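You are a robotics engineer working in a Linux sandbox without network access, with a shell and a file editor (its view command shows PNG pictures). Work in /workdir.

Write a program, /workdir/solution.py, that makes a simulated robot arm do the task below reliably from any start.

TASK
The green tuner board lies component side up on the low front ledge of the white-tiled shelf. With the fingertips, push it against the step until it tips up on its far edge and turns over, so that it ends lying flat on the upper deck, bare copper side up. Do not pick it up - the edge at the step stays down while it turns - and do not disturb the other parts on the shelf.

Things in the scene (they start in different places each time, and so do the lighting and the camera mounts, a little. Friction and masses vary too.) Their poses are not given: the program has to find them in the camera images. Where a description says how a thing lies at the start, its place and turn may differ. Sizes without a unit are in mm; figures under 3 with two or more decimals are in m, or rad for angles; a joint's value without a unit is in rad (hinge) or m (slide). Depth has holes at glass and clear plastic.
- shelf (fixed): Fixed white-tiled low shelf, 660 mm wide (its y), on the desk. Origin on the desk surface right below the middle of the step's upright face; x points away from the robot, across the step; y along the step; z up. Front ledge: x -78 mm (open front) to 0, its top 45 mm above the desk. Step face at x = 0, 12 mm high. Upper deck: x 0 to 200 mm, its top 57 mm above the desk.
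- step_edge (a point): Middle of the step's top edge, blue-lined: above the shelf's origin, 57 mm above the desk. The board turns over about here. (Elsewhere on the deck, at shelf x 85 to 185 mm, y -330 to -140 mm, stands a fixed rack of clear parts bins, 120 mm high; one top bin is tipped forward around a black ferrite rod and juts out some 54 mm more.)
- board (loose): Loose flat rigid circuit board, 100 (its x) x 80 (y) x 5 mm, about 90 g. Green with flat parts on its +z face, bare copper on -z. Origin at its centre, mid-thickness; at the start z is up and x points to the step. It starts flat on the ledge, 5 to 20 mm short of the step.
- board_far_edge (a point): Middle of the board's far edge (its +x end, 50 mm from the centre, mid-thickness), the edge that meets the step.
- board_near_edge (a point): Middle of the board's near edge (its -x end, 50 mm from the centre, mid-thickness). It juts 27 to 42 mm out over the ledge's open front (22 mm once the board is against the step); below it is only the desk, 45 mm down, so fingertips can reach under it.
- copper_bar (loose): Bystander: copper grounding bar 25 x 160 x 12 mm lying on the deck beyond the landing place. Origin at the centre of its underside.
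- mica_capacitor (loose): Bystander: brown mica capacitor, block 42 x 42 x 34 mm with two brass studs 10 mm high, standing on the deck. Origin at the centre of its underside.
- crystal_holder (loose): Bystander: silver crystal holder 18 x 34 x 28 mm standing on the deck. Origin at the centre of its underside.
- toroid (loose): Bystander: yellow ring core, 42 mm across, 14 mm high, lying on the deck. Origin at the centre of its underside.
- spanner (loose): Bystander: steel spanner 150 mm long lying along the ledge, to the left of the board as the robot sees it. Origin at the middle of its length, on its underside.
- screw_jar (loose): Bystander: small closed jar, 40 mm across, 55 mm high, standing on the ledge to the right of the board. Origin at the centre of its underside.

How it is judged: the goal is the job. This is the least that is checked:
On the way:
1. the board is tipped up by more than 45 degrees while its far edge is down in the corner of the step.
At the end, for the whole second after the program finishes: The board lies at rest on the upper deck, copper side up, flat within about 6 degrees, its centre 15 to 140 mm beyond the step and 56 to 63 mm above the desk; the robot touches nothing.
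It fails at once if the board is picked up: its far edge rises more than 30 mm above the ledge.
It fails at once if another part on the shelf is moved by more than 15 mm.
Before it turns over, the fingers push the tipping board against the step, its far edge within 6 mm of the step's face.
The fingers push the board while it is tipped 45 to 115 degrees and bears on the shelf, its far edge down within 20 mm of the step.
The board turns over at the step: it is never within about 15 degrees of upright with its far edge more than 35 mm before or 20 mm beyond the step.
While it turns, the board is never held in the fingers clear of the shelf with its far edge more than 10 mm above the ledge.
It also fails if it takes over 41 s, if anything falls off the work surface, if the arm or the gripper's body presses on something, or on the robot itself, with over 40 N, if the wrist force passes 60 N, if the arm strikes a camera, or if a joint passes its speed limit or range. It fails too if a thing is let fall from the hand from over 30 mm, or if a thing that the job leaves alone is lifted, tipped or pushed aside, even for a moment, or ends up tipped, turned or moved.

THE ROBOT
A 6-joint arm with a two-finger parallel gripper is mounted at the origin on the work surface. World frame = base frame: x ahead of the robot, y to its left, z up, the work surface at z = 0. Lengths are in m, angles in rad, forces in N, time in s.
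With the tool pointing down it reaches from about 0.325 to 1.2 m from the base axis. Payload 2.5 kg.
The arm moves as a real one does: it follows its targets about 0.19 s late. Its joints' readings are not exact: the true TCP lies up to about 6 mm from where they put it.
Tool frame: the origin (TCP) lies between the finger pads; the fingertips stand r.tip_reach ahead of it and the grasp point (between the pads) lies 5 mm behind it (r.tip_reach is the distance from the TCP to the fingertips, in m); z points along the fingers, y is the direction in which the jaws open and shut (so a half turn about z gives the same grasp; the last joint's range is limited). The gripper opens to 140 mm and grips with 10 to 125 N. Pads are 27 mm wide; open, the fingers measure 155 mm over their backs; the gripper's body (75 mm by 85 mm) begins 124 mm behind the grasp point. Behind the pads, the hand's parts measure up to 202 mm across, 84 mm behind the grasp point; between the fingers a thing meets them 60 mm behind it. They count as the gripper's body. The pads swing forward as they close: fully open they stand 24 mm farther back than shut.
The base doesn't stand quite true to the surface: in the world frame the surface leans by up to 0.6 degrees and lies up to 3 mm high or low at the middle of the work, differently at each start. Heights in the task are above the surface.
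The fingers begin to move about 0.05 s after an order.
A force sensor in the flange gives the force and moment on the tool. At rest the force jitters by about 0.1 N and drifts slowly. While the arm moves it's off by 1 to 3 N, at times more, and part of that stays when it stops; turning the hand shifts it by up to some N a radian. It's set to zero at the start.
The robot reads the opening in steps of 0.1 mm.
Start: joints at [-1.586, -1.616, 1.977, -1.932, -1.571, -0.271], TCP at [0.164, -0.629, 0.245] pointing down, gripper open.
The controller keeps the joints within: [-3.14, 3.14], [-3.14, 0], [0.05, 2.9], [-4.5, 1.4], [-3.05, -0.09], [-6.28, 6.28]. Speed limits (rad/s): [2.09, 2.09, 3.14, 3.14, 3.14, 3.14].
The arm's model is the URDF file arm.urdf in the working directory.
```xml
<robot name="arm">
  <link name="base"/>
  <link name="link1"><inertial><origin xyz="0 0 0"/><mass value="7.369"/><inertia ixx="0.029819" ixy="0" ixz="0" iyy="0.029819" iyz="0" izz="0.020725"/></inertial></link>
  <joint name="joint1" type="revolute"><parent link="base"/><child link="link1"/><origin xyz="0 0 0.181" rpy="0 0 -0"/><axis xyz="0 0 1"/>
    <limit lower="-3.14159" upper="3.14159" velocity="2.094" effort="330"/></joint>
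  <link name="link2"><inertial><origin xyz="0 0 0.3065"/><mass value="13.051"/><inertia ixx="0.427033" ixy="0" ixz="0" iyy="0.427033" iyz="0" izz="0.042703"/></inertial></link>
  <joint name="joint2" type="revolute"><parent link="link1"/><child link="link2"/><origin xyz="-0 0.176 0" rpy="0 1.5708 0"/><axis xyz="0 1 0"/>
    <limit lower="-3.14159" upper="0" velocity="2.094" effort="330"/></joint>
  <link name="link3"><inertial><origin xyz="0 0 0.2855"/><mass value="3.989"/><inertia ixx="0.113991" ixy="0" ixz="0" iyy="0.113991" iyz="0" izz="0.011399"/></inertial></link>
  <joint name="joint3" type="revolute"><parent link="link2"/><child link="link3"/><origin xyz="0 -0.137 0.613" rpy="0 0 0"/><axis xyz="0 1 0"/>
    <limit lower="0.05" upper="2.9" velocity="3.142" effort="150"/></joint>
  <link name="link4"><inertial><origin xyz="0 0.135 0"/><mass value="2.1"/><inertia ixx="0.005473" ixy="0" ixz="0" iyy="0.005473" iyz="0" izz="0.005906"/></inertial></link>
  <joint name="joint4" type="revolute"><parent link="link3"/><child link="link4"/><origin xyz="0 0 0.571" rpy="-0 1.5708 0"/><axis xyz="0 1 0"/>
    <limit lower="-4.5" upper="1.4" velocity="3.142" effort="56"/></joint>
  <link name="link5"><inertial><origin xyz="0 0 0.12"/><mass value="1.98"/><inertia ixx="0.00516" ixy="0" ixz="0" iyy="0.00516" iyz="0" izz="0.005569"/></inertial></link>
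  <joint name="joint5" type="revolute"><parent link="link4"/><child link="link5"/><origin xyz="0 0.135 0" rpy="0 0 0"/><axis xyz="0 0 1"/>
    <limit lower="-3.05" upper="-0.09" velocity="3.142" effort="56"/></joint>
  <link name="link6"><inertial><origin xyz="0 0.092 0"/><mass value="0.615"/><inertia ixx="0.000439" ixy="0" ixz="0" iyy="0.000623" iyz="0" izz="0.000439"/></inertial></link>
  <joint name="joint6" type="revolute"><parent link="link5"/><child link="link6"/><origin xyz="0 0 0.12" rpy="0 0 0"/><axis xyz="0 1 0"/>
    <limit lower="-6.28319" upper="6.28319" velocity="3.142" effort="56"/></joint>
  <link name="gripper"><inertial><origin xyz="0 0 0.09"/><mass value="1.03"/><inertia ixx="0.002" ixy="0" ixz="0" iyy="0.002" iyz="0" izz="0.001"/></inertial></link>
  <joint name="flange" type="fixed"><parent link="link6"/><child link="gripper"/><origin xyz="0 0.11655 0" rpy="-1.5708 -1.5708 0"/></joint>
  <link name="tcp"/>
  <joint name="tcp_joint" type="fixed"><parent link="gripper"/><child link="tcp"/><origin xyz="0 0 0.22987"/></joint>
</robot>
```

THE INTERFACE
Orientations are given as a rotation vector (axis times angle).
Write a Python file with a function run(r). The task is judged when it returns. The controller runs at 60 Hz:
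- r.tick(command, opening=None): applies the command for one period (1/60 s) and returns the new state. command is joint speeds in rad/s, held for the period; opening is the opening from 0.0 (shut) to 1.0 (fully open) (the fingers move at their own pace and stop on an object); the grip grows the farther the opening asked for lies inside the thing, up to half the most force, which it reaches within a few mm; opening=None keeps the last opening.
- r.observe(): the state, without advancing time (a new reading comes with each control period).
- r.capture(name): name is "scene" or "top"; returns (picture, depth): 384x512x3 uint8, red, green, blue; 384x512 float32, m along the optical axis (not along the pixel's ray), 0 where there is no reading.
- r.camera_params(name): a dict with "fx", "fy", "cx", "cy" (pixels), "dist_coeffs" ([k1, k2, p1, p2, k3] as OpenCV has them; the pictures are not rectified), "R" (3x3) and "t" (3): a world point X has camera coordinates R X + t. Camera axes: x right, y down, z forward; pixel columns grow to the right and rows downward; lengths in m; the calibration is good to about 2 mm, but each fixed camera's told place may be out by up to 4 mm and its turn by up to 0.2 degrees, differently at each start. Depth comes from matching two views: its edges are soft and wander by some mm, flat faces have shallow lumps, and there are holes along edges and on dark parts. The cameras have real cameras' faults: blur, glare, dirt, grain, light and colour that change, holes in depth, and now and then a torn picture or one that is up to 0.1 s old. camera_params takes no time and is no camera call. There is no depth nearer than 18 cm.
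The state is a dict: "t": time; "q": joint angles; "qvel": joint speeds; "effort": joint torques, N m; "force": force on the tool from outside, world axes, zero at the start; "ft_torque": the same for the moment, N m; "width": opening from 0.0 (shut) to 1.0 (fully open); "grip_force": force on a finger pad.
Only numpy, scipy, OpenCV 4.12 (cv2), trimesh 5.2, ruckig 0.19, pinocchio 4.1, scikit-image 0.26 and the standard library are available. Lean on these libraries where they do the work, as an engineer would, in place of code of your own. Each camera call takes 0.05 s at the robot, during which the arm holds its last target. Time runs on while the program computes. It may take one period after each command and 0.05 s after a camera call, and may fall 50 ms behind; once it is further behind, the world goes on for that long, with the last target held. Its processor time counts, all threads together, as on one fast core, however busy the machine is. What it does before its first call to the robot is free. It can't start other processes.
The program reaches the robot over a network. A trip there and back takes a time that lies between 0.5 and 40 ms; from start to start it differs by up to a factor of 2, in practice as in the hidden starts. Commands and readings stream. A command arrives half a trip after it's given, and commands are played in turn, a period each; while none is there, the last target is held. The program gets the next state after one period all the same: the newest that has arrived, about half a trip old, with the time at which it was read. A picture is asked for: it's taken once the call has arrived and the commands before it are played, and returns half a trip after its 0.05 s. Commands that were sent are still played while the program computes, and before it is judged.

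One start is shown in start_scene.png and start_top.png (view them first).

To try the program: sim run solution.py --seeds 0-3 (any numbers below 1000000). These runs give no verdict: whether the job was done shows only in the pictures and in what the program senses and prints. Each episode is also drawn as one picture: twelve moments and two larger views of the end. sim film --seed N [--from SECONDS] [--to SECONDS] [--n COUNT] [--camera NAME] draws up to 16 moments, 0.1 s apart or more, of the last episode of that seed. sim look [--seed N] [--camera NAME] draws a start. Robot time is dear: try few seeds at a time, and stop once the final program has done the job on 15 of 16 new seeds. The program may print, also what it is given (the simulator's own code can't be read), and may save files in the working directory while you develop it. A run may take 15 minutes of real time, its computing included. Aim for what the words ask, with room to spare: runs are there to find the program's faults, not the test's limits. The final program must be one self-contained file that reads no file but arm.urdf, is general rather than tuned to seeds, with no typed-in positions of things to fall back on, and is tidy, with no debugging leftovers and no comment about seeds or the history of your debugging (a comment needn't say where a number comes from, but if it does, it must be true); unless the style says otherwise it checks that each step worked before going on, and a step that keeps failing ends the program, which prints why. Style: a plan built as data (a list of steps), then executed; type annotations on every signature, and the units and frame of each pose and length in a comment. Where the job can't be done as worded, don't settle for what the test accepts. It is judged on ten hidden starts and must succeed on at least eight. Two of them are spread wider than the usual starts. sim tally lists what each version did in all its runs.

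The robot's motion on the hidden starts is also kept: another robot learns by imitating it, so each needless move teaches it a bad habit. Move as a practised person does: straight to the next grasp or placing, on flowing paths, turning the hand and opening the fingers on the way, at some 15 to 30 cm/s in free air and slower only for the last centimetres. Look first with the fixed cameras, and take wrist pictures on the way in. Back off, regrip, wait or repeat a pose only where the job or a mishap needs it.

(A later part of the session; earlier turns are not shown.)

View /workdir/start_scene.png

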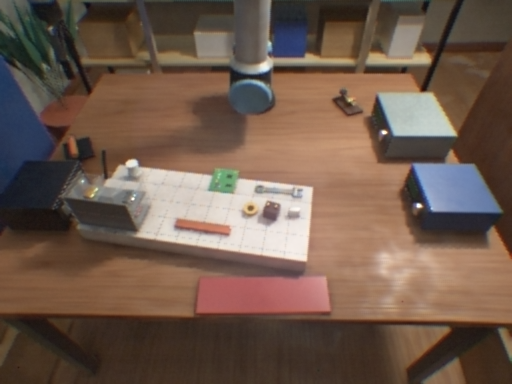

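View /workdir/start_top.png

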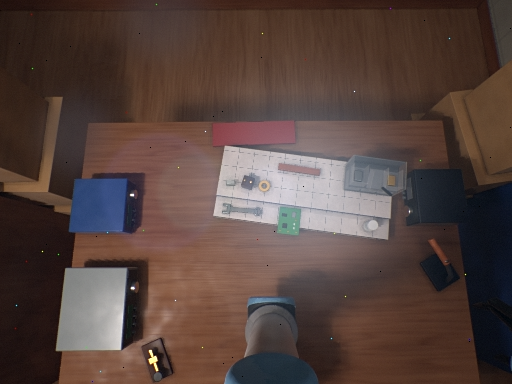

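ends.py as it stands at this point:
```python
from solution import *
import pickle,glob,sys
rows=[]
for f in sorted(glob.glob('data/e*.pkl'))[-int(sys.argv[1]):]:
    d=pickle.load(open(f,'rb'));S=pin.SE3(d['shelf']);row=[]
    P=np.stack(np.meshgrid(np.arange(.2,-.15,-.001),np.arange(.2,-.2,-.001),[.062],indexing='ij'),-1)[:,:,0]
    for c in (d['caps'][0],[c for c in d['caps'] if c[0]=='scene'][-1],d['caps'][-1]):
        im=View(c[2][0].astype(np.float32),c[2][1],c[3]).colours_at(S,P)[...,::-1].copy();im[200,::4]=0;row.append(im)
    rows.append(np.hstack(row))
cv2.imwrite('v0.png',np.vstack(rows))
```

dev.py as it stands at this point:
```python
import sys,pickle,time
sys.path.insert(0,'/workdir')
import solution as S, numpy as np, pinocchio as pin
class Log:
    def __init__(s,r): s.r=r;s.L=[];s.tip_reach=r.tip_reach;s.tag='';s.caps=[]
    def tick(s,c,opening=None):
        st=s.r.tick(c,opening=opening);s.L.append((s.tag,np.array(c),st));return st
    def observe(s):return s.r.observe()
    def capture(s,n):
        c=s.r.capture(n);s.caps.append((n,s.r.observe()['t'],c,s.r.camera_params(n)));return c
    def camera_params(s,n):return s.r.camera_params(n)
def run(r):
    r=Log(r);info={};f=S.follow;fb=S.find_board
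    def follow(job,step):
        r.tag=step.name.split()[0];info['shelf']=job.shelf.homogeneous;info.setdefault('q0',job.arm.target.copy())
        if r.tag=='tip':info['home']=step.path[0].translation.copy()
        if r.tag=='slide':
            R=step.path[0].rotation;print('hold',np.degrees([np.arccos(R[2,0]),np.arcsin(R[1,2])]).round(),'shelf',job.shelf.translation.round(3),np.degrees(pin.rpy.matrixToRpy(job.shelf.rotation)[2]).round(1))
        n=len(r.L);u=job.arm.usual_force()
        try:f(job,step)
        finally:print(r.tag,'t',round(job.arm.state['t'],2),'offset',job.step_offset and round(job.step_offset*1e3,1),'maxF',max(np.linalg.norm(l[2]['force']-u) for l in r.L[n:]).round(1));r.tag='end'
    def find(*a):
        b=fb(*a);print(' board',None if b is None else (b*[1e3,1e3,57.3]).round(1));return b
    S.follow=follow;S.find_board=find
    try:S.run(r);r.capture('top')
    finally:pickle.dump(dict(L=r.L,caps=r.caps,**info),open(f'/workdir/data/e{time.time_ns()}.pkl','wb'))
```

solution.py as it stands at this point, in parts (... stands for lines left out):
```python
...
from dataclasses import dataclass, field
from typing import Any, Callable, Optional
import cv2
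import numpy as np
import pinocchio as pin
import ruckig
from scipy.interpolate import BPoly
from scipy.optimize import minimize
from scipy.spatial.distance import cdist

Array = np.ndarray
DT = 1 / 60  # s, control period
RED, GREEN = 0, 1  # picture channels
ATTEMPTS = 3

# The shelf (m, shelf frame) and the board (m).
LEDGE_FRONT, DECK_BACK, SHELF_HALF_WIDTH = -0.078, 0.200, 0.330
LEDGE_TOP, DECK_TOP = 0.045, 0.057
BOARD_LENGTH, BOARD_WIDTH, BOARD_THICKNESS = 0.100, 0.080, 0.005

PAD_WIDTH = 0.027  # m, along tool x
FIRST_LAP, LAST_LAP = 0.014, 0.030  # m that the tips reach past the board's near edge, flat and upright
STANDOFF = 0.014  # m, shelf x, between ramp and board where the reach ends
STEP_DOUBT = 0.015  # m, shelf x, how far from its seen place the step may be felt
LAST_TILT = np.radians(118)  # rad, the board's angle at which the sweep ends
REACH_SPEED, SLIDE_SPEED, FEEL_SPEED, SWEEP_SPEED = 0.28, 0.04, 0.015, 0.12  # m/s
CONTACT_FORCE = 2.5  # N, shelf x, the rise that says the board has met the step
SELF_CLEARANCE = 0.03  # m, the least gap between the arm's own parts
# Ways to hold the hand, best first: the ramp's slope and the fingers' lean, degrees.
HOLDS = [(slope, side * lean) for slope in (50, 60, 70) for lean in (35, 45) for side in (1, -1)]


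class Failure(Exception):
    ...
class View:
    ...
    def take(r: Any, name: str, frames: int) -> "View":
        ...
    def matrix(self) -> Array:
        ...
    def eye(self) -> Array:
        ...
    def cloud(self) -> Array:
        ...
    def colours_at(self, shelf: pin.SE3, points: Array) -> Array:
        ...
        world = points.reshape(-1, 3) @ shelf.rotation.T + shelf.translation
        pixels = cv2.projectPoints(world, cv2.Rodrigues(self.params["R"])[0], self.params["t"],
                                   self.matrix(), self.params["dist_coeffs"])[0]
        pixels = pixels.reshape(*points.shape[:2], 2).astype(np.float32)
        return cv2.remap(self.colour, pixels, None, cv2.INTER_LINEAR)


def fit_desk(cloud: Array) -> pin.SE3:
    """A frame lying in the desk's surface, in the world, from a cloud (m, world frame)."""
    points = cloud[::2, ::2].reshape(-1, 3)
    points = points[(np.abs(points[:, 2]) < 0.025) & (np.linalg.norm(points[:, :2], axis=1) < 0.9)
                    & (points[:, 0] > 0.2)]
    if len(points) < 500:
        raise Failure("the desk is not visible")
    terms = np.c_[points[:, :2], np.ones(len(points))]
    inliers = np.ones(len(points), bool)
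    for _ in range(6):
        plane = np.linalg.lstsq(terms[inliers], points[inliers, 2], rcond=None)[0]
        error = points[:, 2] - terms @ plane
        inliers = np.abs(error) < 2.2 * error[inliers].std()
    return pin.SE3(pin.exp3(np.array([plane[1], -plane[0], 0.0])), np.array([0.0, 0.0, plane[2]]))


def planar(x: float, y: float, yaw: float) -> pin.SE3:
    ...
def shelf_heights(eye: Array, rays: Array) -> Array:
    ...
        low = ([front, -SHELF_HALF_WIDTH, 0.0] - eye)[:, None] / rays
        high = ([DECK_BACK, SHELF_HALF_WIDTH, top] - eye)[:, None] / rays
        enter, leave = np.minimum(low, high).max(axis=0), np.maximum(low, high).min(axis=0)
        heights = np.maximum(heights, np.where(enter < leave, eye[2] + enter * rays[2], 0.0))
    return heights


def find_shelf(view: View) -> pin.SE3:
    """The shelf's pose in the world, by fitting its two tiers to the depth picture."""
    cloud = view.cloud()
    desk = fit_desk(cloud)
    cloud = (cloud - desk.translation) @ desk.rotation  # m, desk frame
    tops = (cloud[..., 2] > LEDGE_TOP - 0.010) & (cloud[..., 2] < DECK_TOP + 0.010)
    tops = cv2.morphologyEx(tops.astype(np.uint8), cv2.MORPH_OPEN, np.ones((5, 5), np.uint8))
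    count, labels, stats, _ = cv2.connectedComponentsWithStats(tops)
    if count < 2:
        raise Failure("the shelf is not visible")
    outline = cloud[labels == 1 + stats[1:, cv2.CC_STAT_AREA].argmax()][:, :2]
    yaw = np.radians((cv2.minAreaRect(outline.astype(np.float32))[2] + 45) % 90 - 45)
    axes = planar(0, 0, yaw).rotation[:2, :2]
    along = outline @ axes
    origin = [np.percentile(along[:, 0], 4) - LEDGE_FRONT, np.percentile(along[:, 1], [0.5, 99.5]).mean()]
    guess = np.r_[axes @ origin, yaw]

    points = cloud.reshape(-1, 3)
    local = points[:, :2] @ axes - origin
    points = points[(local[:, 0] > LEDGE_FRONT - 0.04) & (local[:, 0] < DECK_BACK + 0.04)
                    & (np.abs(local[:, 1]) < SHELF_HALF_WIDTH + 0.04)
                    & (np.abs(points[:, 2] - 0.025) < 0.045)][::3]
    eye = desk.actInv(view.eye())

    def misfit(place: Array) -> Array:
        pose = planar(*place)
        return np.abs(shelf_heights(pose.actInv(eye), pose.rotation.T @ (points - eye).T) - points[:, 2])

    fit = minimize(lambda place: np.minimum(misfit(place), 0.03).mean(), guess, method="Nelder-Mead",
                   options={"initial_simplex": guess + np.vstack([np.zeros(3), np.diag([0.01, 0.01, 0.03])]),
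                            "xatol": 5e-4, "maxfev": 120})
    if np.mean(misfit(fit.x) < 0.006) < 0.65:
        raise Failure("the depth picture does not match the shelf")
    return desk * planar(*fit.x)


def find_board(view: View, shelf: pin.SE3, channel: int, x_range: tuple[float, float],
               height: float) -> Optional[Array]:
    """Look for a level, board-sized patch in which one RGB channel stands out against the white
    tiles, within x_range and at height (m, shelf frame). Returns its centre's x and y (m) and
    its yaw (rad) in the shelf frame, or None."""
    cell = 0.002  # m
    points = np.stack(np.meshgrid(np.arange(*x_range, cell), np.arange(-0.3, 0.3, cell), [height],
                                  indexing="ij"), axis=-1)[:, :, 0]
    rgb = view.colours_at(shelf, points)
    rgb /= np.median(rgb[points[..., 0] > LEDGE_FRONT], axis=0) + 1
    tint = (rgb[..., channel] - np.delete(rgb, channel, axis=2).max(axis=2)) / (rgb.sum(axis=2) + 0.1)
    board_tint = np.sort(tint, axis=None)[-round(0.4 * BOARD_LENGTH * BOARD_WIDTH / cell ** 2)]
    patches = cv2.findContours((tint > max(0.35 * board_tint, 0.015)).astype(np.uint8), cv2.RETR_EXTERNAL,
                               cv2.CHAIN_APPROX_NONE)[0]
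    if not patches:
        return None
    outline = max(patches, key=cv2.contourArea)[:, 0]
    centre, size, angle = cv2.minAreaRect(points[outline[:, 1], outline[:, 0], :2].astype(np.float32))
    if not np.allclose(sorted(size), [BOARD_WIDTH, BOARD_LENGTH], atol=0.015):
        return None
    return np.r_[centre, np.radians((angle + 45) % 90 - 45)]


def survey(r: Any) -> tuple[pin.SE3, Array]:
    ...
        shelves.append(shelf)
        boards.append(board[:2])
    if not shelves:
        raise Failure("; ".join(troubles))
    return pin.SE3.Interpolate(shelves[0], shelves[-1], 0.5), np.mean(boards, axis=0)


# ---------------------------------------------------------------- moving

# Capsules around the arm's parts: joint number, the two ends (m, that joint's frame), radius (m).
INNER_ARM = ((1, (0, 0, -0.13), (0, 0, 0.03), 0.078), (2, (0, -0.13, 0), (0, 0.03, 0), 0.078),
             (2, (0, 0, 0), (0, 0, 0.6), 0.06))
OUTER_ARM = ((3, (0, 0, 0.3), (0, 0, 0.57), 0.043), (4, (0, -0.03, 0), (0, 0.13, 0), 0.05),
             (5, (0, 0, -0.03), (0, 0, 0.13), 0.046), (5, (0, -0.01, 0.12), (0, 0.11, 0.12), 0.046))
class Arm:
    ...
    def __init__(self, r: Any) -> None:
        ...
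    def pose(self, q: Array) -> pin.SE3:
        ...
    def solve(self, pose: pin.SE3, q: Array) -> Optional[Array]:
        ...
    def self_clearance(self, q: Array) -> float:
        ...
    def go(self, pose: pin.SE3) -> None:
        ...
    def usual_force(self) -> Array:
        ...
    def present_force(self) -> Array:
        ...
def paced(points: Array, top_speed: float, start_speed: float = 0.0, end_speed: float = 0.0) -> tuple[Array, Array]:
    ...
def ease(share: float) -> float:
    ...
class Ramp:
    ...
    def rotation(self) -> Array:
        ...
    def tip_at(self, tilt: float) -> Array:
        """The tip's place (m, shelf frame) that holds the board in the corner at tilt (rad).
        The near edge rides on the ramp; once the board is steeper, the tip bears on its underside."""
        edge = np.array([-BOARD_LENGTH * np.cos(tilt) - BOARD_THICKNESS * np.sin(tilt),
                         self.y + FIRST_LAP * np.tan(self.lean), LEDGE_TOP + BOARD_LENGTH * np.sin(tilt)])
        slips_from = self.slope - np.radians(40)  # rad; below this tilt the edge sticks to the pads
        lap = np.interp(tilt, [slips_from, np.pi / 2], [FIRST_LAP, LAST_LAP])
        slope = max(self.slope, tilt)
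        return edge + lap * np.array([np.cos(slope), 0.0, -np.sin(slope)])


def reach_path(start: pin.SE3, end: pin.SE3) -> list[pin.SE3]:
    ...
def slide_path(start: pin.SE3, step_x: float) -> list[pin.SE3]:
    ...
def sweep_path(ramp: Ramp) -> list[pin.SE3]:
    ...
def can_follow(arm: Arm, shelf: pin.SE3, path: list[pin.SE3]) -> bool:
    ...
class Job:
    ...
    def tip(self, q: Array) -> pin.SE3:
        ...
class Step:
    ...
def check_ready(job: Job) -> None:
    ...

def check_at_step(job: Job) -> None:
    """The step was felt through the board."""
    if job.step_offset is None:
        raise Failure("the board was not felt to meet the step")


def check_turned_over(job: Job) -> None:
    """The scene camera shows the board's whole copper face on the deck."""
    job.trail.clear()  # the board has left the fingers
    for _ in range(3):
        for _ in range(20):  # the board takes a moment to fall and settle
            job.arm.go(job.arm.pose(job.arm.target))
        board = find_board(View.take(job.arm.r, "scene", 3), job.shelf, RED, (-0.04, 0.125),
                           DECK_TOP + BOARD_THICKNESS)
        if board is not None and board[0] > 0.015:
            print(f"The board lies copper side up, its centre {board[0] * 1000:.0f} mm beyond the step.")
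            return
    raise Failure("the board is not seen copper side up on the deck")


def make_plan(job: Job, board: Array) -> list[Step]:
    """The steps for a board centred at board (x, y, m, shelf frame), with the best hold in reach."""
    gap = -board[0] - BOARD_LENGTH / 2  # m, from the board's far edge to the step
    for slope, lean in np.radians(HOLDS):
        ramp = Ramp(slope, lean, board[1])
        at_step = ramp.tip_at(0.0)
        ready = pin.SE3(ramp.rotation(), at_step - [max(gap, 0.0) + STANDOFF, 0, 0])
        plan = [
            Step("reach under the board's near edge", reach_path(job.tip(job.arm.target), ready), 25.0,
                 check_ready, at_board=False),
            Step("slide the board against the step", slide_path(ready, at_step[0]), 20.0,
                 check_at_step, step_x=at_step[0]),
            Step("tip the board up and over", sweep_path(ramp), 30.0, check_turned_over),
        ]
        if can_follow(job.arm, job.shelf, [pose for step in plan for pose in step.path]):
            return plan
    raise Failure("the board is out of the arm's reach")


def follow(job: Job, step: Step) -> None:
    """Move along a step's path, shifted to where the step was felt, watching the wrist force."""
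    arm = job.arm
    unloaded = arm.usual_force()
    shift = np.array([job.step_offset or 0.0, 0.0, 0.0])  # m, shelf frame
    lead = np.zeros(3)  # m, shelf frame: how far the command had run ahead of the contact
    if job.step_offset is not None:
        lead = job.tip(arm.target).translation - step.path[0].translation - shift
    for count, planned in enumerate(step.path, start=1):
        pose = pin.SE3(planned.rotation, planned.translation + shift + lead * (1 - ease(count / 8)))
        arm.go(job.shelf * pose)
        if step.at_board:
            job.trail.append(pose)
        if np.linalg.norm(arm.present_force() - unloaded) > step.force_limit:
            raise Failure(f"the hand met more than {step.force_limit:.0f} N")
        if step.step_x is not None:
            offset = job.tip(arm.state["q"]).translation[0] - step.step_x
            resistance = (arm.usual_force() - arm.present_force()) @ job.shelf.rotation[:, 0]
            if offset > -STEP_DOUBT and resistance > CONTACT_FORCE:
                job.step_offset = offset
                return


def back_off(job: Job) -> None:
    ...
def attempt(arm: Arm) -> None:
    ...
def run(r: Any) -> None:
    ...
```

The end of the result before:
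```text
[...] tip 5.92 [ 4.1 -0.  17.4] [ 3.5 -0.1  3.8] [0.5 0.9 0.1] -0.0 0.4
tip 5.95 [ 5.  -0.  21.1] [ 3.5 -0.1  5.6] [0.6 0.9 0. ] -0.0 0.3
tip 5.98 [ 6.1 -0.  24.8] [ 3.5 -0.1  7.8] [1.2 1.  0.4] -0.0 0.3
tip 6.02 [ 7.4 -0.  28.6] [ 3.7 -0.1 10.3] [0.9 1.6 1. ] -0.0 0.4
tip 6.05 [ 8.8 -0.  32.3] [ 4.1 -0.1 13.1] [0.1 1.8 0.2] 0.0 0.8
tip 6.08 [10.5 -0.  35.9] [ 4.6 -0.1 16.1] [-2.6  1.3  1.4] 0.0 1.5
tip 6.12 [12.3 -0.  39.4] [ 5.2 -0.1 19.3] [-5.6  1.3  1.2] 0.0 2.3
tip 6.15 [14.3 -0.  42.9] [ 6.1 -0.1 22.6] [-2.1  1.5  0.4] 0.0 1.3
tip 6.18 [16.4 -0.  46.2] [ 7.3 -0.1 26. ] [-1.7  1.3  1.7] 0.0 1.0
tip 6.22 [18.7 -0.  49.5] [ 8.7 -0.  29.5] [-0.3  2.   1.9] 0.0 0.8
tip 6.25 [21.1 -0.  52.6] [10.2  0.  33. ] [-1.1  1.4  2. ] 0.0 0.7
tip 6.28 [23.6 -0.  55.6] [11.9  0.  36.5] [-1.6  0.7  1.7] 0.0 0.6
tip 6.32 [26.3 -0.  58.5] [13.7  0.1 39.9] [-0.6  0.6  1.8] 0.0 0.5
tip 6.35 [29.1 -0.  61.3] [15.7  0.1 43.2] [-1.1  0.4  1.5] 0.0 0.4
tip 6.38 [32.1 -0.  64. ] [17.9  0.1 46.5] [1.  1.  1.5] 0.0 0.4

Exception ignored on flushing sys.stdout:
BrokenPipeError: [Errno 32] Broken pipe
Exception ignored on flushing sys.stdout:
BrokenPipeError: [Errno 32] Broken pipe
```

```bash
cd /workdir; python3 - <<'E'
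s=open('solution.py').read()
s=s.replace("self.slope - np.radians(40)  # rad; below this tilt the edge sticks to the pads","self.slope - np.radians(30)  # rad; below this tilt the edge may stick to the pads")
s=s.replace("ease(count / 8)","ease(count / 4)").replace("0.28, 0.04, 0.015, 0.12","0.28, 0.04, 0.013, 0.12")
a=s.index('def check_turned_over');b=s.index('def make_plan')
s=s[:a]+'''def check_turned_over(job: Job) -> None:
    """A camera shows the board's copper face on the deck; glare or the hand may blind the other."""
    job.trail.clear()  # the board has left the fingers, so there is nothing to lay back down
    for _ in range(20):  # it takes a moment to fall and settle
        job.arm.go(job.arm.pose(job.arm.target))
    for name in ("scene", "top"):
        board = find_board(View.take(job.arm.r, name, 3), job.shelf, RED, (-0.04, 0.125),
                           DECK_TOP + BOARD_THICKNESS)
        if board is not None and board[0] > 0.015:
            print(f"The board lies copper side up, its centre {board[0] * 1000:.0f} mm beyond the step.")
            return
    raise Failure("the board is not seen copper side up on the deck")


'''+s[b:]
open('solution.py','w').write(s)
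E
cat > chk.py <<'E'
from solution import *
import pickle,glob,sys
for f in sorted(glob.glob('data/e*.pkl'))[-int(sys.argv[1]):]:
    d=pickle.load(open(f,'rb'));S=pin.SE3(d['shelf'])
    for n in('scene','top'):
        c=[c for c in d['caps'] if c[0]==n][-1];v=View(c[2][0].astype(np.float32),c[2][1],c[3])
        try:s=(S.actInv(find_shelf(v)).translation*1e3).round(1)
        except Failure as e:s=e
        print(n,find_board(v,S,RED,(-.04,.125),.062),s)
E
python3 chk.py 4; sim run dev.py --seeds 5-10
```

```text
scene [0.02699999 0.02399999 0.        ] [-2.7  0.8 -2.5]
top [0.031 0.017 0.   ] [ 2.8 -0.6  2.6]
scene [ 0.027      -0.01400001  0.        ] [-0.7  0.5  0.1]
top None [ 0.3 -1.   0.8]
scene [ 0.03  -0.022  0.   ] [ 1.1 -3.3 -0.9]
top [ 0.026 -0.014  0.   ] [-0.6  3.1  1. ]
scene None [-0.4  0.6  2. ]
top None [ 0.3 -1.6 -1.7]
seed 5: ran (9.96 s, 0.17 s of it while the program computed)
  peaks (forces smoothed over 0.04 s; joint_speed as a share of its limit): {'wrist_N': 15.49, 'joint_speed': 0.39}
  printed:
     board [-69.5 -25.6  -4.4]
     board [-67.  -24.1  -6.3]
    reach t 4.33 offset None maxF 9.9
    hold [70. 35.] shelf [ 0.57   0.153 -0.001] -6.9
    slide t 5.97 offset 1.6 maxF 8.1
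    tip t 7.9 offset 1.6 maxF 16.5
     board None
     board [ 27. -22.   0.]
    The board lies copper side up, its centre 27 mm beyond the step.
seed 6: ran (9.58 s, 0.15 s of it while the program computed)
  peaks (forces smoothed over 0.04 s; joint_speed as a share of its limit): {'wrist_N': 11.83, 'joint_speed': 0.32}
  printed:
     board [-59.   6.   0.]
     board None
    reach t 4.2 offset None maxF 6.8
    hold [50. 45.] shelf [0.603 0.071 0.001] -3.9
    slide t 5.65 offset 2.2 maxF 6.3
    tip t 7.52 offset 2.2 maxF 12.6
     board None
     board [27.  8.  0.]
    The board lies copper side up, its centre 27 mm beyond the step.
seed 7: ran (9.22 s, 0.12 s of it while the program computed)
  peaks (forces smoothed over 0.04 s; joint_speed as a share of its limit): {'wrist_N': 11.47, 'joint_speed': 0.34}
  printed:
     board [-66.  34.   0.]
     board [-64.  35.   0.]
    reach t 3.96 offset None maxF 7.0
    hold [50. 45.] shelf [ 0.568 -0.016  0.001] -8.8
    slide t 5.47 offset 1.1 maxF 4.7
    tip t 7.34 offset 1.1 maxF 12.9
     board [26. 34.  0.]
    The board lies copper side up, its centre 26 mm beyond the step.
seed 8: ran (10.06 s, 0.35 s of it while the program computed)
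  peaks (forces smoothed over 0.04 s; joint_speed as a share of its limit): {'wrist_N': 12.22, 'joint_speed': 0.34}
  printed:
     board [-60.  -22.9  -1.5]
     board [-61. -22.   0.]
    reach t 4.07 offset None maxF 10.5
    hold [50. 35.] shelf [ 0.551  0.116 -0.   ] 9.1
    slide t 5.2 offset -2.4 maxF 5.7
    tip t 7.07 offset -2.4 maxF 13.2
     board None
     board None
    Attempt 1: could not tip the board up and over: the board is not seen copper side up on the deck.
     board None
     board None
    Attempt 2: top camera: no board lies green side up on the ledge; scene camera: no board lies green side up on the ledge.
     board None
     board None
    Attempt 3: top camera: no board lies green side up on the ledge; scene camera: no board lies green side up on the ledge.
    Giving up.
seed 9: ran (8.34 s, 0.11 s of it while the program computed)
  peaks (forces smoothed over 0.04 s; joint_speed as a share of its limit): {'wrist_N': 14.52, 'joint_speed': 0.42}
  printed:
     board [-61.1  38.    4.4]
     board [-59.1  40.4   3.6]
    reach t 3.43 offset None maxF 6.6
    hold [50. 35.] shelf [ 0.53  -0.119  0.002] 8.9
    slide t 4.42 offset -4.2 maxF 6.6
    tip t 6.28 offset -4.2 maxF 16.7
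     board None
     board [30. 27.  0.]
    The board lies copper side up, its centre 30 mm beyond the step.
seed 10: ran (8.6 s, 0.05 s of it while the program computed)
  peaks (forces smoothed over 0.04 s; joint_speed as a share of its limit): {'wrist_N': 11.77, 'joint_speed': 0.33}
  printed:
     board [-63.7 -53.2   4.1]
     board [-62. -54.   0.]
    reach t 3.5 offset None maxF 4.7
    hold [50. 35.] shelf [ 0.623 -0.075 -0.   ] -11.4
    slide t 4.87 offset -0.1 maxF 6.2
    tip t 6.73 offset -0.1 maxF 12.5
     board [ 28. -52.   0.]
    The board lies copper side up, its centre 28 mm beyond the step.
seed 5 drawn, picture: /workdir/pics/film_18_5.png
seed 6 drawn, picture: /workdir/pics/film_18_6.png
seed 7 drawn, picture: /workdir/pics/film_18_7.png
seed 8 drawn, picture: /workdir/pics/film_18_8.png
seed 9 drawn, picture: /workdir/pics/film_18_9.png
seed 10 drawn, picture: /workdir/pics/film_18_10.png
6 run
```

```bash
cd /workdir; sed -i "s/(d\['caps'\]\[0\],/(d['caps'][0],d['caps'][4],/" ends.py; python3 ends.py 6 2>/dev/null
```

View /workdir/v0.png

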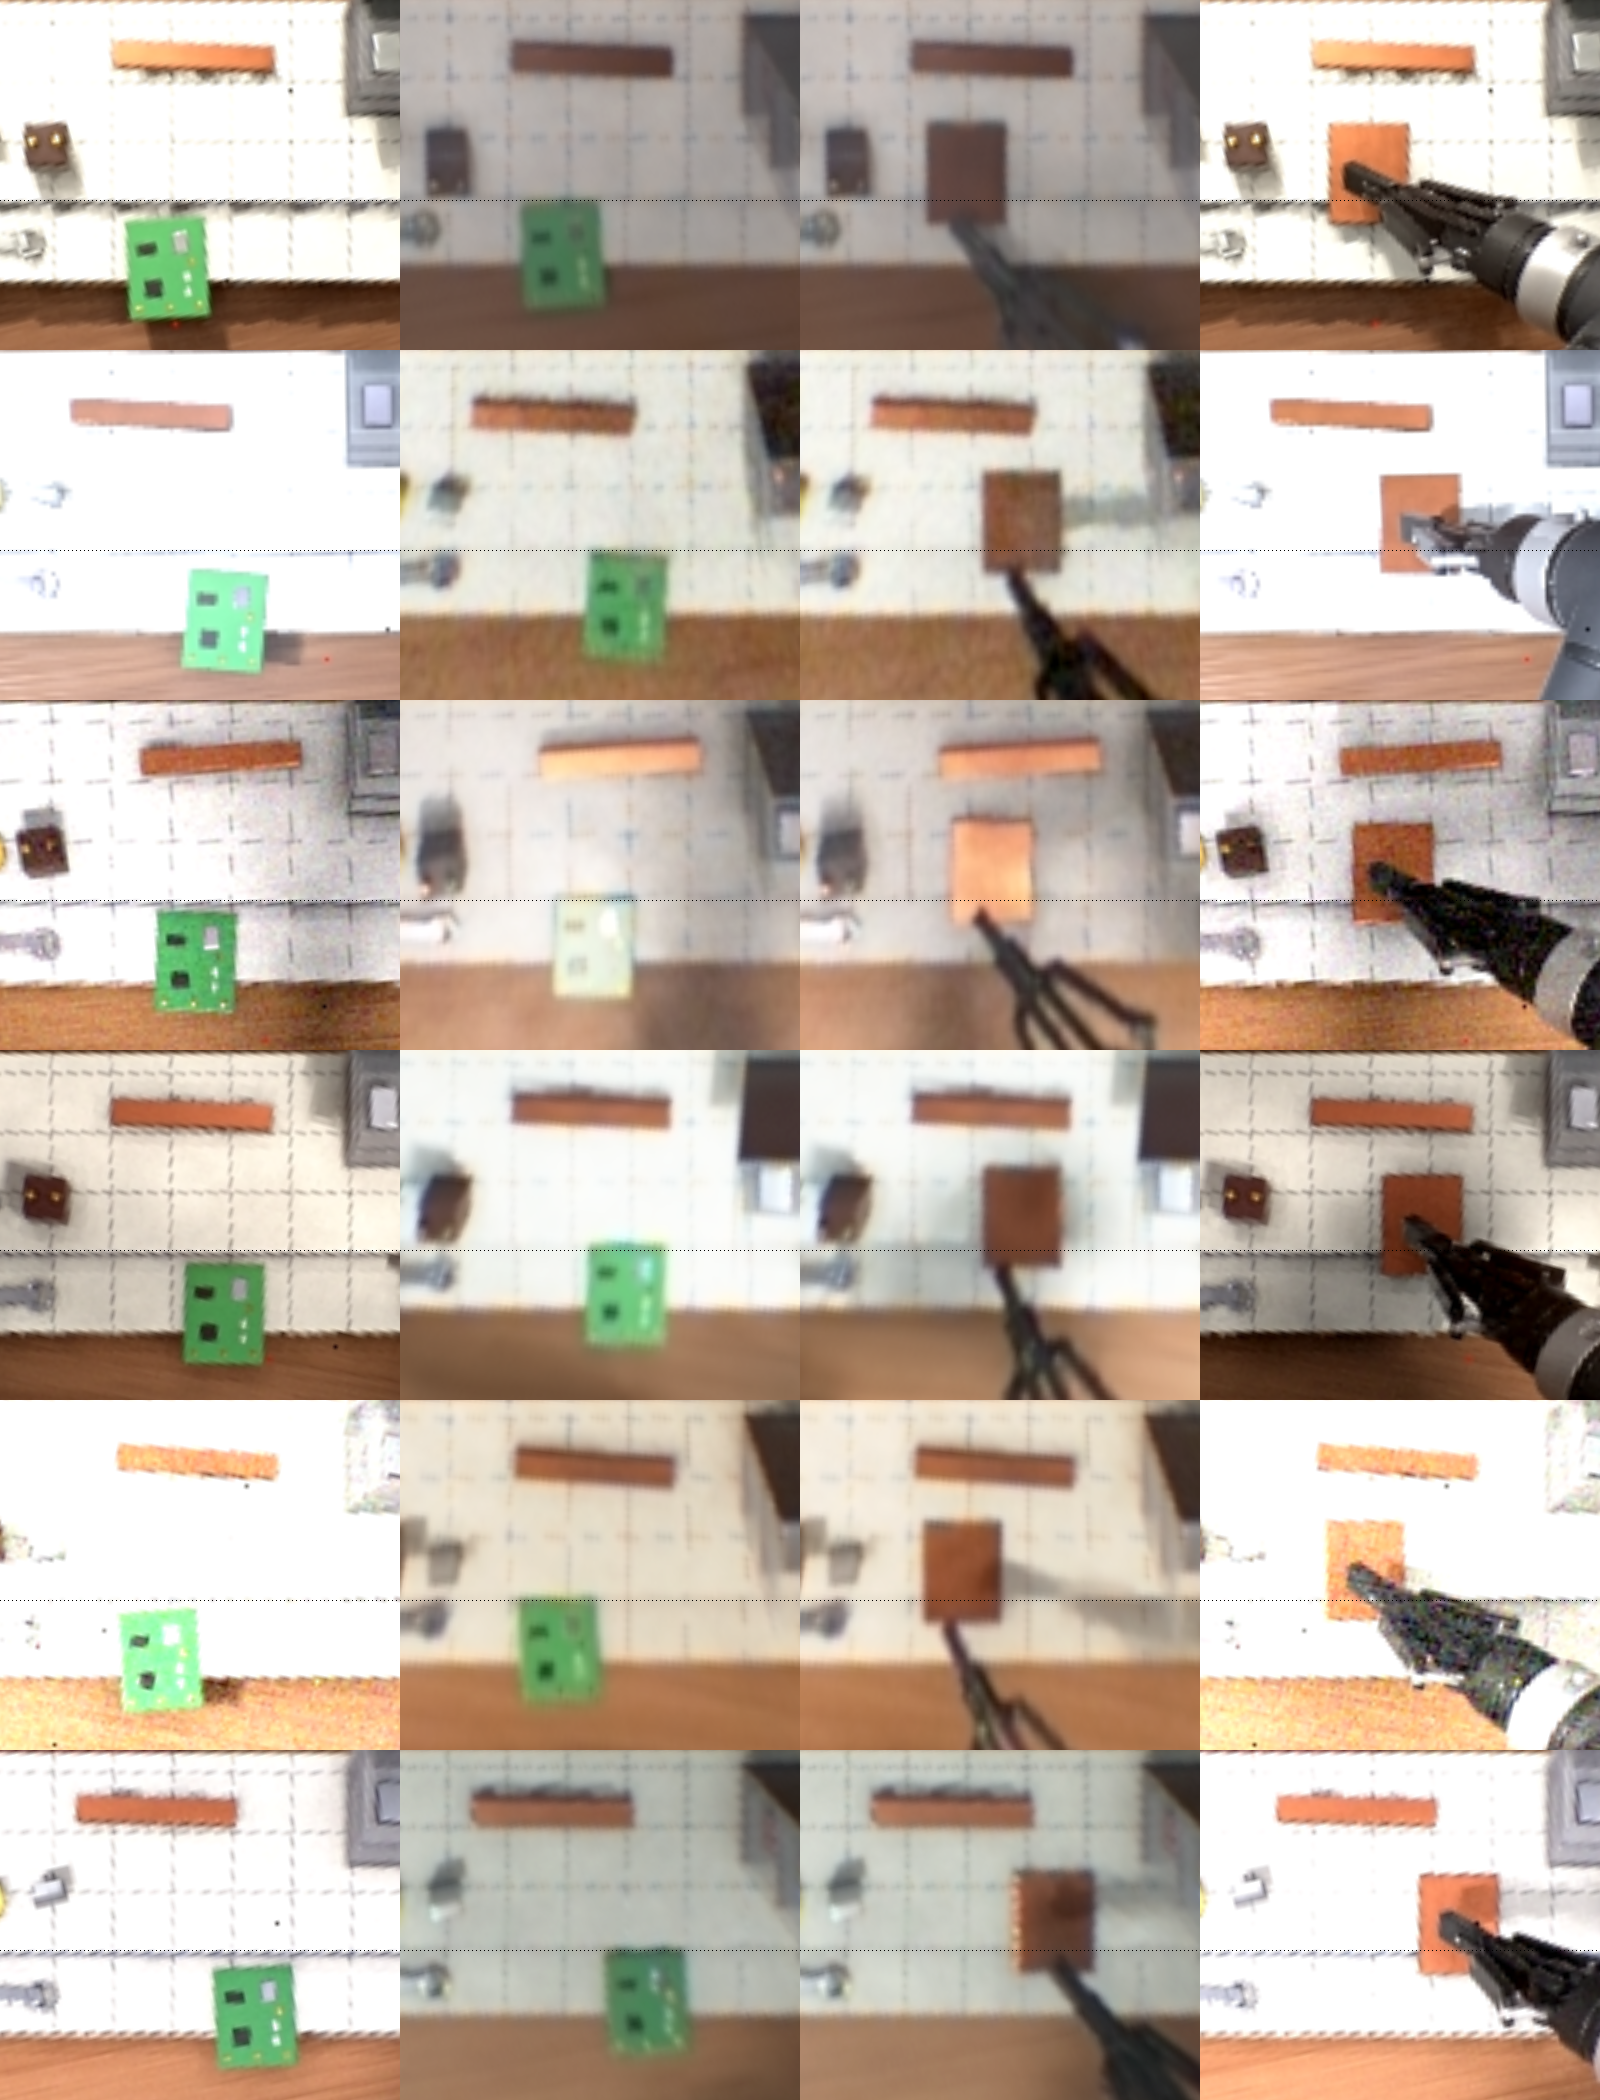

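```bash
cd /workdir; python3 - <<'E'
s=open('solution.py').read()
s=s.replace("RED, GREEN = 0, 1  # picture channels\n","")
s=s.replace("0.100, 0.080, 0.005\n","0.100, 0.080, 0.005\nGREEN, COPPER = (-1, 1, 0), (1, 0, -1)  # RGB weights that bring out the board's two faces\n")
a=s.index('def find_board');b=s.index('# ---------------------------------------------------------------- moving')
s=s[:a]+'''def find_board(view: View, shelf: pin.SE3, face: tuple[int, int, int], x_range: tuple[float, float],
               height: float) -> Optional[Array]:
    """The centre (x, y, m, shelf frame) of a level, board-sized patch of a face's colour, sought
    within x_range and at height (m, shelf frame), or None."""
    cell = 0.002  # m
    points = np.stack(np.meshgrid(np.arange(*x_range, cell), np.arange(-0.3, 0.3, cell), [height],
                                  indexing="ij"), axis=-1)[:, :, 0]
    rgb = view.colours_at(shelf, points)
    white = np.percentile(rgb[points[..., 0] > LEDGE_FRONT], 60, axis=0) + 1
    tint = cv2.blur((rgb / white) @ face, (3, 3))
    rows, cols, rim = round(BOARD_LENGTH / cell) + 1, round(BOARD_WIDTH / cell) + 1, 7
    board_tint = np.sort(tint, axis=None)[-rows * cols // 2]
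    coloured = (tint > max(0.4 * board_tint, 0.04)).astype(np.float32)
    inside, wider = (cv2.boxFilter(coloured, -1, (cols + 2 * grow, rows + 2 * grow), normalize=False,
                                   borderType=cv2.BORDER_CONSTANT) for grow in (0, rim))
    match = (inside - (wider - inside)) / (rows * cols)  # 1 for a full patch with a clean rim
    if match.max() < 0.45:
        return None
    return points[match > match.max() - 0.02][:, :2].mean(axis=0)


def survey(r: Any) -> tuple[pin.SE3, Array]:
    """The shelf's pose in the world and the green board's centre (x, y, m, shelf frame), each
    averaged over the cameras that see it."""
    shelves, boards = [], []
    for name in ("top", "scene"):
        view = View.take(r, name, 3)
        shelf = find_shelf(view)
        if shelf is not None:
            shelves.append(shelf)
            boards.append(find_board(view, shelf, GREEN, (-0.17, 0.02), LEDGE_TOP + BOARD_THICKNESS))
    boards = [board for board in boards if board is not None]
    if not shelves:
        raise Failure("neither camera sees the shelf")
    if not boards:
        raise Failure("neither camera sees the board green side up on the ledge")
    return pin.SE3.Interpolate(shelves[0], shelves[-1], 0.5), np.mean(boards, axis=0)


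'''+s[b:]
s=s.replace("job.shelf, RED,","job.shelf, COPPER,")
s=s.replace('''def fit_desk(cloud: Array) -> pin.SE3:
    """A frame lying in the desk's surface, in the world, from a cloud (m, world frame)."""''','''def fit_desk(cloud: Array) -> Optional[pin.SE3]:
    """The world pose of a frame lying in the desk's surface, from a cloud (m, world frame), or None."""''')
s=s.replace('''        raise Failure("the desk is not visible")''','        return None')
s=s.replace('''        raise Failure("the shelf is not visible")''','        return None')
s=s.replace('''        raise Failure("the depth picture does not match the shelf")''','        return None')
s=s.replace('''def find_shelf(view: View) -> pin.SE3:
    """The shelf's pose in the world, by fitting its two tiers to the depth picture."""''','''def find_shelf(view: View) -> Optional[pin.SE3]:
    """The shelf's pose in the world, by fitting its two tiers to the depth picture, or None."""''')
s=s.replace('''    desk = fit_desk(cloud)
''','''    desk = fit_desk(cloud)
    if desk is None:
        return None
''')
open('solution.py','w').write(s)
E
sed -i 's/(b\*\[1e3,1e3,57.3\])/(b*1e3)/' dev.py
cat > chk.py <<'E'
import pickle,glob,sys
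src=open('solution.py').read().replace("    if match.max() <","    print(f'[{match.max():.2f} {board_tint:.2f}]',end='')\n    if match.max() <")
exec(src)
fm=lambda b:'  None   ' if b is None else '%4.0f %4.0f'%tuple(b*1e3)
for f in sorted(glob.glob('data/e*.pkl'))[-int(sys.argv[1]):]:
    d=pickle.load(open(f,'rb'));S=pin.SE3(d['shelf'])
    for n in('scene','top'):
        cs=[c for c in d['caps'] if c[0]==n];v0,v=[View(c[2][0].astype(np.float32),c[2][1],c[3]) for c in(cs[0],cs[-1])]
        for vv in(v0,v):
            print(fm(find_board(vv,S,GREEN,(-.17,.02),.05)),end=' ');print(fm(find_board(vv,S,COPPER,(-.04,.125),.062)),end=' | ')
        print(n)
E
python3 chk.py 11
```

```bash
cd /workdir; cat > feas2.py <<'E'
from solution import *
import solution as S
class R:
    tip_reach=.014
    def observe(s):return {'q':np.array([-1.586,-1.616,1.977,-1.932,-1.571,-0.271]),'force':np.zeros(3)}
arm=Arm(R())
def mk(off,pw,fr):
  def reach_path(start,end):
    first, last = start.translation, end.translation
    controls = np.array([first, last + fr * (first - last) + off, last - [0.03, 0, 0], last])
    points, shares = paced(BPoly(controls[:, None], [0, 1])(np.linspace(0, 1, 200)), REACH_SPEED,end_speed=SLIDE_SPEED)
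    turn = pin.log3(start.rotation.T @ end.rotation)
    return [pin.SE3(start.rotation @ pin.exp3(turn * ease(s**pw)), p) for p, s in zip(points, shares)]
  return reach_path
for off,pw,fr in(([-.03,0,.07],1,.2),([0,0,.12],1,.2),([0,0,.12],1.6,.2),([0.03,0,.2],1,.2),([0.03,0,.2],1.6,.2),([0.03,0,.2],2.2,.2)):
 S.reach_path=mk(off,pw,fr);print(off,pw)
 for x in(.49,.52,.56):
  for y in(0,.1,.2):
   s=''
   for yaw in(-28,-22,-15,-8,0,8):
    job=Job(arm,planar(x,y,np.radians(yaw)))
    try:
        p=make_plan(job,np.array([-.07,0]));Rr=p[1].path[0].rotation;s+='%4.0f/%3.0f'%tuple(np.degrees([np.arccos(Rr[2,0]),np.arcsin(Rr[1,2])]))
    except Failure:s+='    none'
   print(f'{x:.2f} {y:5.2f}',s)
E
python3 feas2.py
```

```text
[0.92 0.21] -63   38 [0.39 0.11]  None    | [0.00 0.02]  None    [0.91 0.24]  24   36 | scene
[0.91 0.21] -57   40 [0.25 0.04]  None    | [0.08 0.01]  None    [0.80 0.30]  31   39 | top
[0.89 0.20] -59   20 [0.44 0.17]  None    | [0.03 0.02]  None    [0.88 0.35]  30   26 | scene
[0.89 0.27] -59   17 [0.29 0.07]  None    | [0.00 0.02]  None    [0.73 0.37]  31   23 | top
[0.90 0.27] -64  -18 [0.46 0.18]  26  138 | [0.00 0.02]  None    [0.87 0.38]  31  -13 | scene
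[0.87 0.27] -67  -19 [0.48 0.19]  38  142 | [0.01 0.02]  None    [0.78 0.48]  27  -15 | top
[0.91 0.20] -59  -24 [0.41 0.10]  None    | [0.21 0.03]  None    [0.93 0.38]  30  -20 | scene
[0.93 0.26] -66  -16 [0.30 0.05]  None    | [0.14 0.03]  None    [0.70 0.29]  27  -14 | top
[0.88 0.13] -62  -24 [0.40 0.11]  None    | [0.03 0.02]  None    [0.46 0.11]  28   -7 | scene
[0.89 0.23] -62  -26 [0.31 0.08]  None    | [0.23 0.04]  None    [0.81 0.45]  26  -23 | top
[0.90 0.24] -65   36 [0.33 0.07]  None    | [0.14 0.02]  None    [0.88 0.16]  25   34 | scene
[0.90 0.30] -65   33 [0.60 0.11]  41 -260 | [0.25 0.02]  None    [0.74 0.43]  27   32 | top
[0.91 0.24] -67  -24 [0.51 0.14]  54  229 | [0.18 0.02]  None    [0.89 0.26]  29  -23 | scene
[0.89 0.33] -69  -24 [0.18 0.01]  None    | [0.72 0.21] -35 -264 [0.68 0.26]  27  -20 | top
[0.71 0.06] -51    7 [0.34 0.09]  None    | [0.47 0.06] -21  235 [0.94 0.40]  29    9 | scene
[0.90 0.32] -59    5 [0.30 0.07]  None    | [0.32 0.04]  None    [0.71 0.45]  27    8 | top
[0.92 0.29] -53  -23 [0.40 0.14]  None    | [0.12 0.03]  None    [0.90 0.29]  31  -23 | scene
[0.91 0.30] -61  -24 [0.29 0.12]  None    | [0.43 0.05]  None    [0.75 0.36]  27  -22 | top
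[0.92 0.28] -60   40 [0.41 0.14]  None    | [0.44 0.04]  None    [0.89 0.37]  28   40 | scene
[0.85 0.30] -58   38 [0.33 0.08]  None    | [0.07 0.02]  None    [0.76 0.40]  30   36 | top
[0.89 0.21] -58  -52 [0.44 0.11]  None    | [0.06 0.03]  None    [0.91 0.25]  29  -47 | scene
[0.90 0.28] -63  -55 [0.36 0.09]  None    | [0.00 0.00]  None    [0.74 0.42]  26  -58 | top
```

```text
[-0.03, 0, 0.07] 1
0.49  0.00   70/-35  70/-35    none  70/ 35  50/ 45  50/ 35
0.49  0.10   70/-35  70/-45    none    none  70/ 45  50/ 45
0.49  0.20   70/-45    none    none    none    none  70/ 35
0.52  0.00   60/-35  60/-45  70/ 35  60/ 45  50/ 45  50/ 35
0.52  0.10   60/-45  70/-35  70/-35  70/ 45  60/ 45  50/ 45
0.52  0.20   70/-35  70/-35    none    none  70/ 45  60/ 45
0.56  0.00   50/-35  50/-45  60/-35  50/ 45  50/ 35  50/ 35
0.56  0.10   60/-35  60/-35  60/-35  70/ 35  50/ 45  50/ 35
0.56  0.20   60/-35  60/-35  70/-35  70/-35  70/ 35  50/ 45
[0, 0, 0.12] 1
0.49  0.00   60/-35  70/-35  70/-35  70/ 35  50/ 45  50/ 35
0.49  0.10   60/-45  70/-35  70/-35    none  70/ 35  50/ 45
0.49  0.20   70/-35  70/-35    none    none    none  70/ 35
0.52  0.00   50/-45  60/-35  60/-35  60/ 45  50/ 35  50/ 35
0.52  0.10   60/-35  60/-45  70/-35  70/-35  60/ 45  50/ 45
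0.52  0.20   60/-35  70/-35  70/-35    none  70/ 45  60/ 45
0.56  0.00   50/-35  50/-35  50/-45  50/ 45  50/ 35  50/ 35
0.56  0.10   50/-35  50/-45  60/-35  60/-35  50/ 45  50/ 35
0.56  0.20   50/-45  60/-35  60/-35  70/-35  70/ 35  50/ 45
[0, 0, 0.12] 1.6
0.49  0.00   70/-35  70/-35    none  70/ 35  50/ 45  50/ 35
0.49  0.10   70/-35    none    none    none  70/ 45  50/ 45
0.49  0.20   70/-35    none    none    none    none  70/ 35
0.52  0.00   60/-35  60/-35  70/ 35  60/ 45  50/ 35  50/ 35
0.52  0.10   60/-35  70/-35  70/-35  70/-35  60/ 45  50/ 45
0.52  0.20   70/-35  70/-35  70/-35    none  70/ 45  60/ 45
0.56  0.00   50/-35  50/-35  50/-35  50/ 45  50/ 35  50/ 35
0.56  0.10   50/-35  60/-35  60/-35  60/-35  50/ 45  50/ 35
0.56  0.20   50/-35  60/-35  60/-35  60/-35  60/-35  50/ 45
[0.03, 0, 0.2] 1
0.49  0.00   50/-45  60/-35  60/-35  70/ 35  50/ 45  50/ 35
0.49  0.10   60/-35  60/-45  70/-35  70/-35  70/ 35  50/ 45
0.49  0.20   60/-35  70/-35  70/-35    none    none  70/ 35
0.52  0.00   50/-35  50/-35  60/-35  60/-35  50/ 35  50/ 35
0.52  0.10   50/-45  60/-35  60/-35  70/-35  60/ 45  50/ 45
0.52  0.20   60/-35  60/-35  70/-35  70/-35  70/-35  60/ 45
0.56  0.00   50/-35  50/-35  50/-35  50/ 45  50/ 35  50/ 35
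0.56  0.10   50/-35  50/-35  50/-35  50/-45  50/ 45  50/ 35
0.56  0.20   50/-35  50/-35  60/-35  60/-35  60/-35  50/ 45
[0.03, 0, 0.2] 1.6
0.49  0.00   60/-35  70/-35  70/-35  70/ 35  50/ 45  50/ 35
0.49  0.10   60/-35  70/-35  70/-35  70/-35  70/ 35  50/ 45
0.49  0.20   70/-35  70/-35  70/-35    none    none  70/ 35
0.52  0.00   50/-35  60/-35  60/-35  60/-35  50/ 35  50/ 35
0.52  0.10   60/-35  60/-35  60/-35  60/-35  60/-35  50/ 45
0.52  0.20   60/-35  60/-35  60/-35  70/-35  70/-35  60/ 45
0.56  0.00   50/-35  50/-35  50/-35  50/ 45  50/ 35  50/ 35
0.56  0.10   50/-35  50/-35  50/-35  50/-35  50/-35  50/ 35
0.56  0.20   50/-35  50/-35  50/-35  50/-35  50/-35  50/-35
[0.03, 0, 0.2] 2.2
0.49  0.00   70/-35  70/-35  70/-35  70/ 35  50/ 45  50/ 35
0.49  0.10   70/-35  70/-35  70/-35    none  70/ 35  60/ 45
0.49  0.20   70/-35  70/-35  70/-35    none    none  70/ 35
0.52  0.00   60/-35  60/-35  60/-35  60/-35  50/ 35  50/ 35
0.52  0.10   60/-35  60/-35  60/-35  70/-35  60/-35  50/ 45
0.52  0.20   50/-35  60/-35  60/-35  70/-35  70/-35  60/ 45
0.56  0.00   50/-35  50/-35  50/-35  50/ 45  50/ 35  50/ 35
0.56  0.10   50/-35  50/-35  50/-35  50/-35  50/ 45  50/ 35
0.56  0.20   50/-35  50/-35  50/-35  50/-35  50/-35  50/-35
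```

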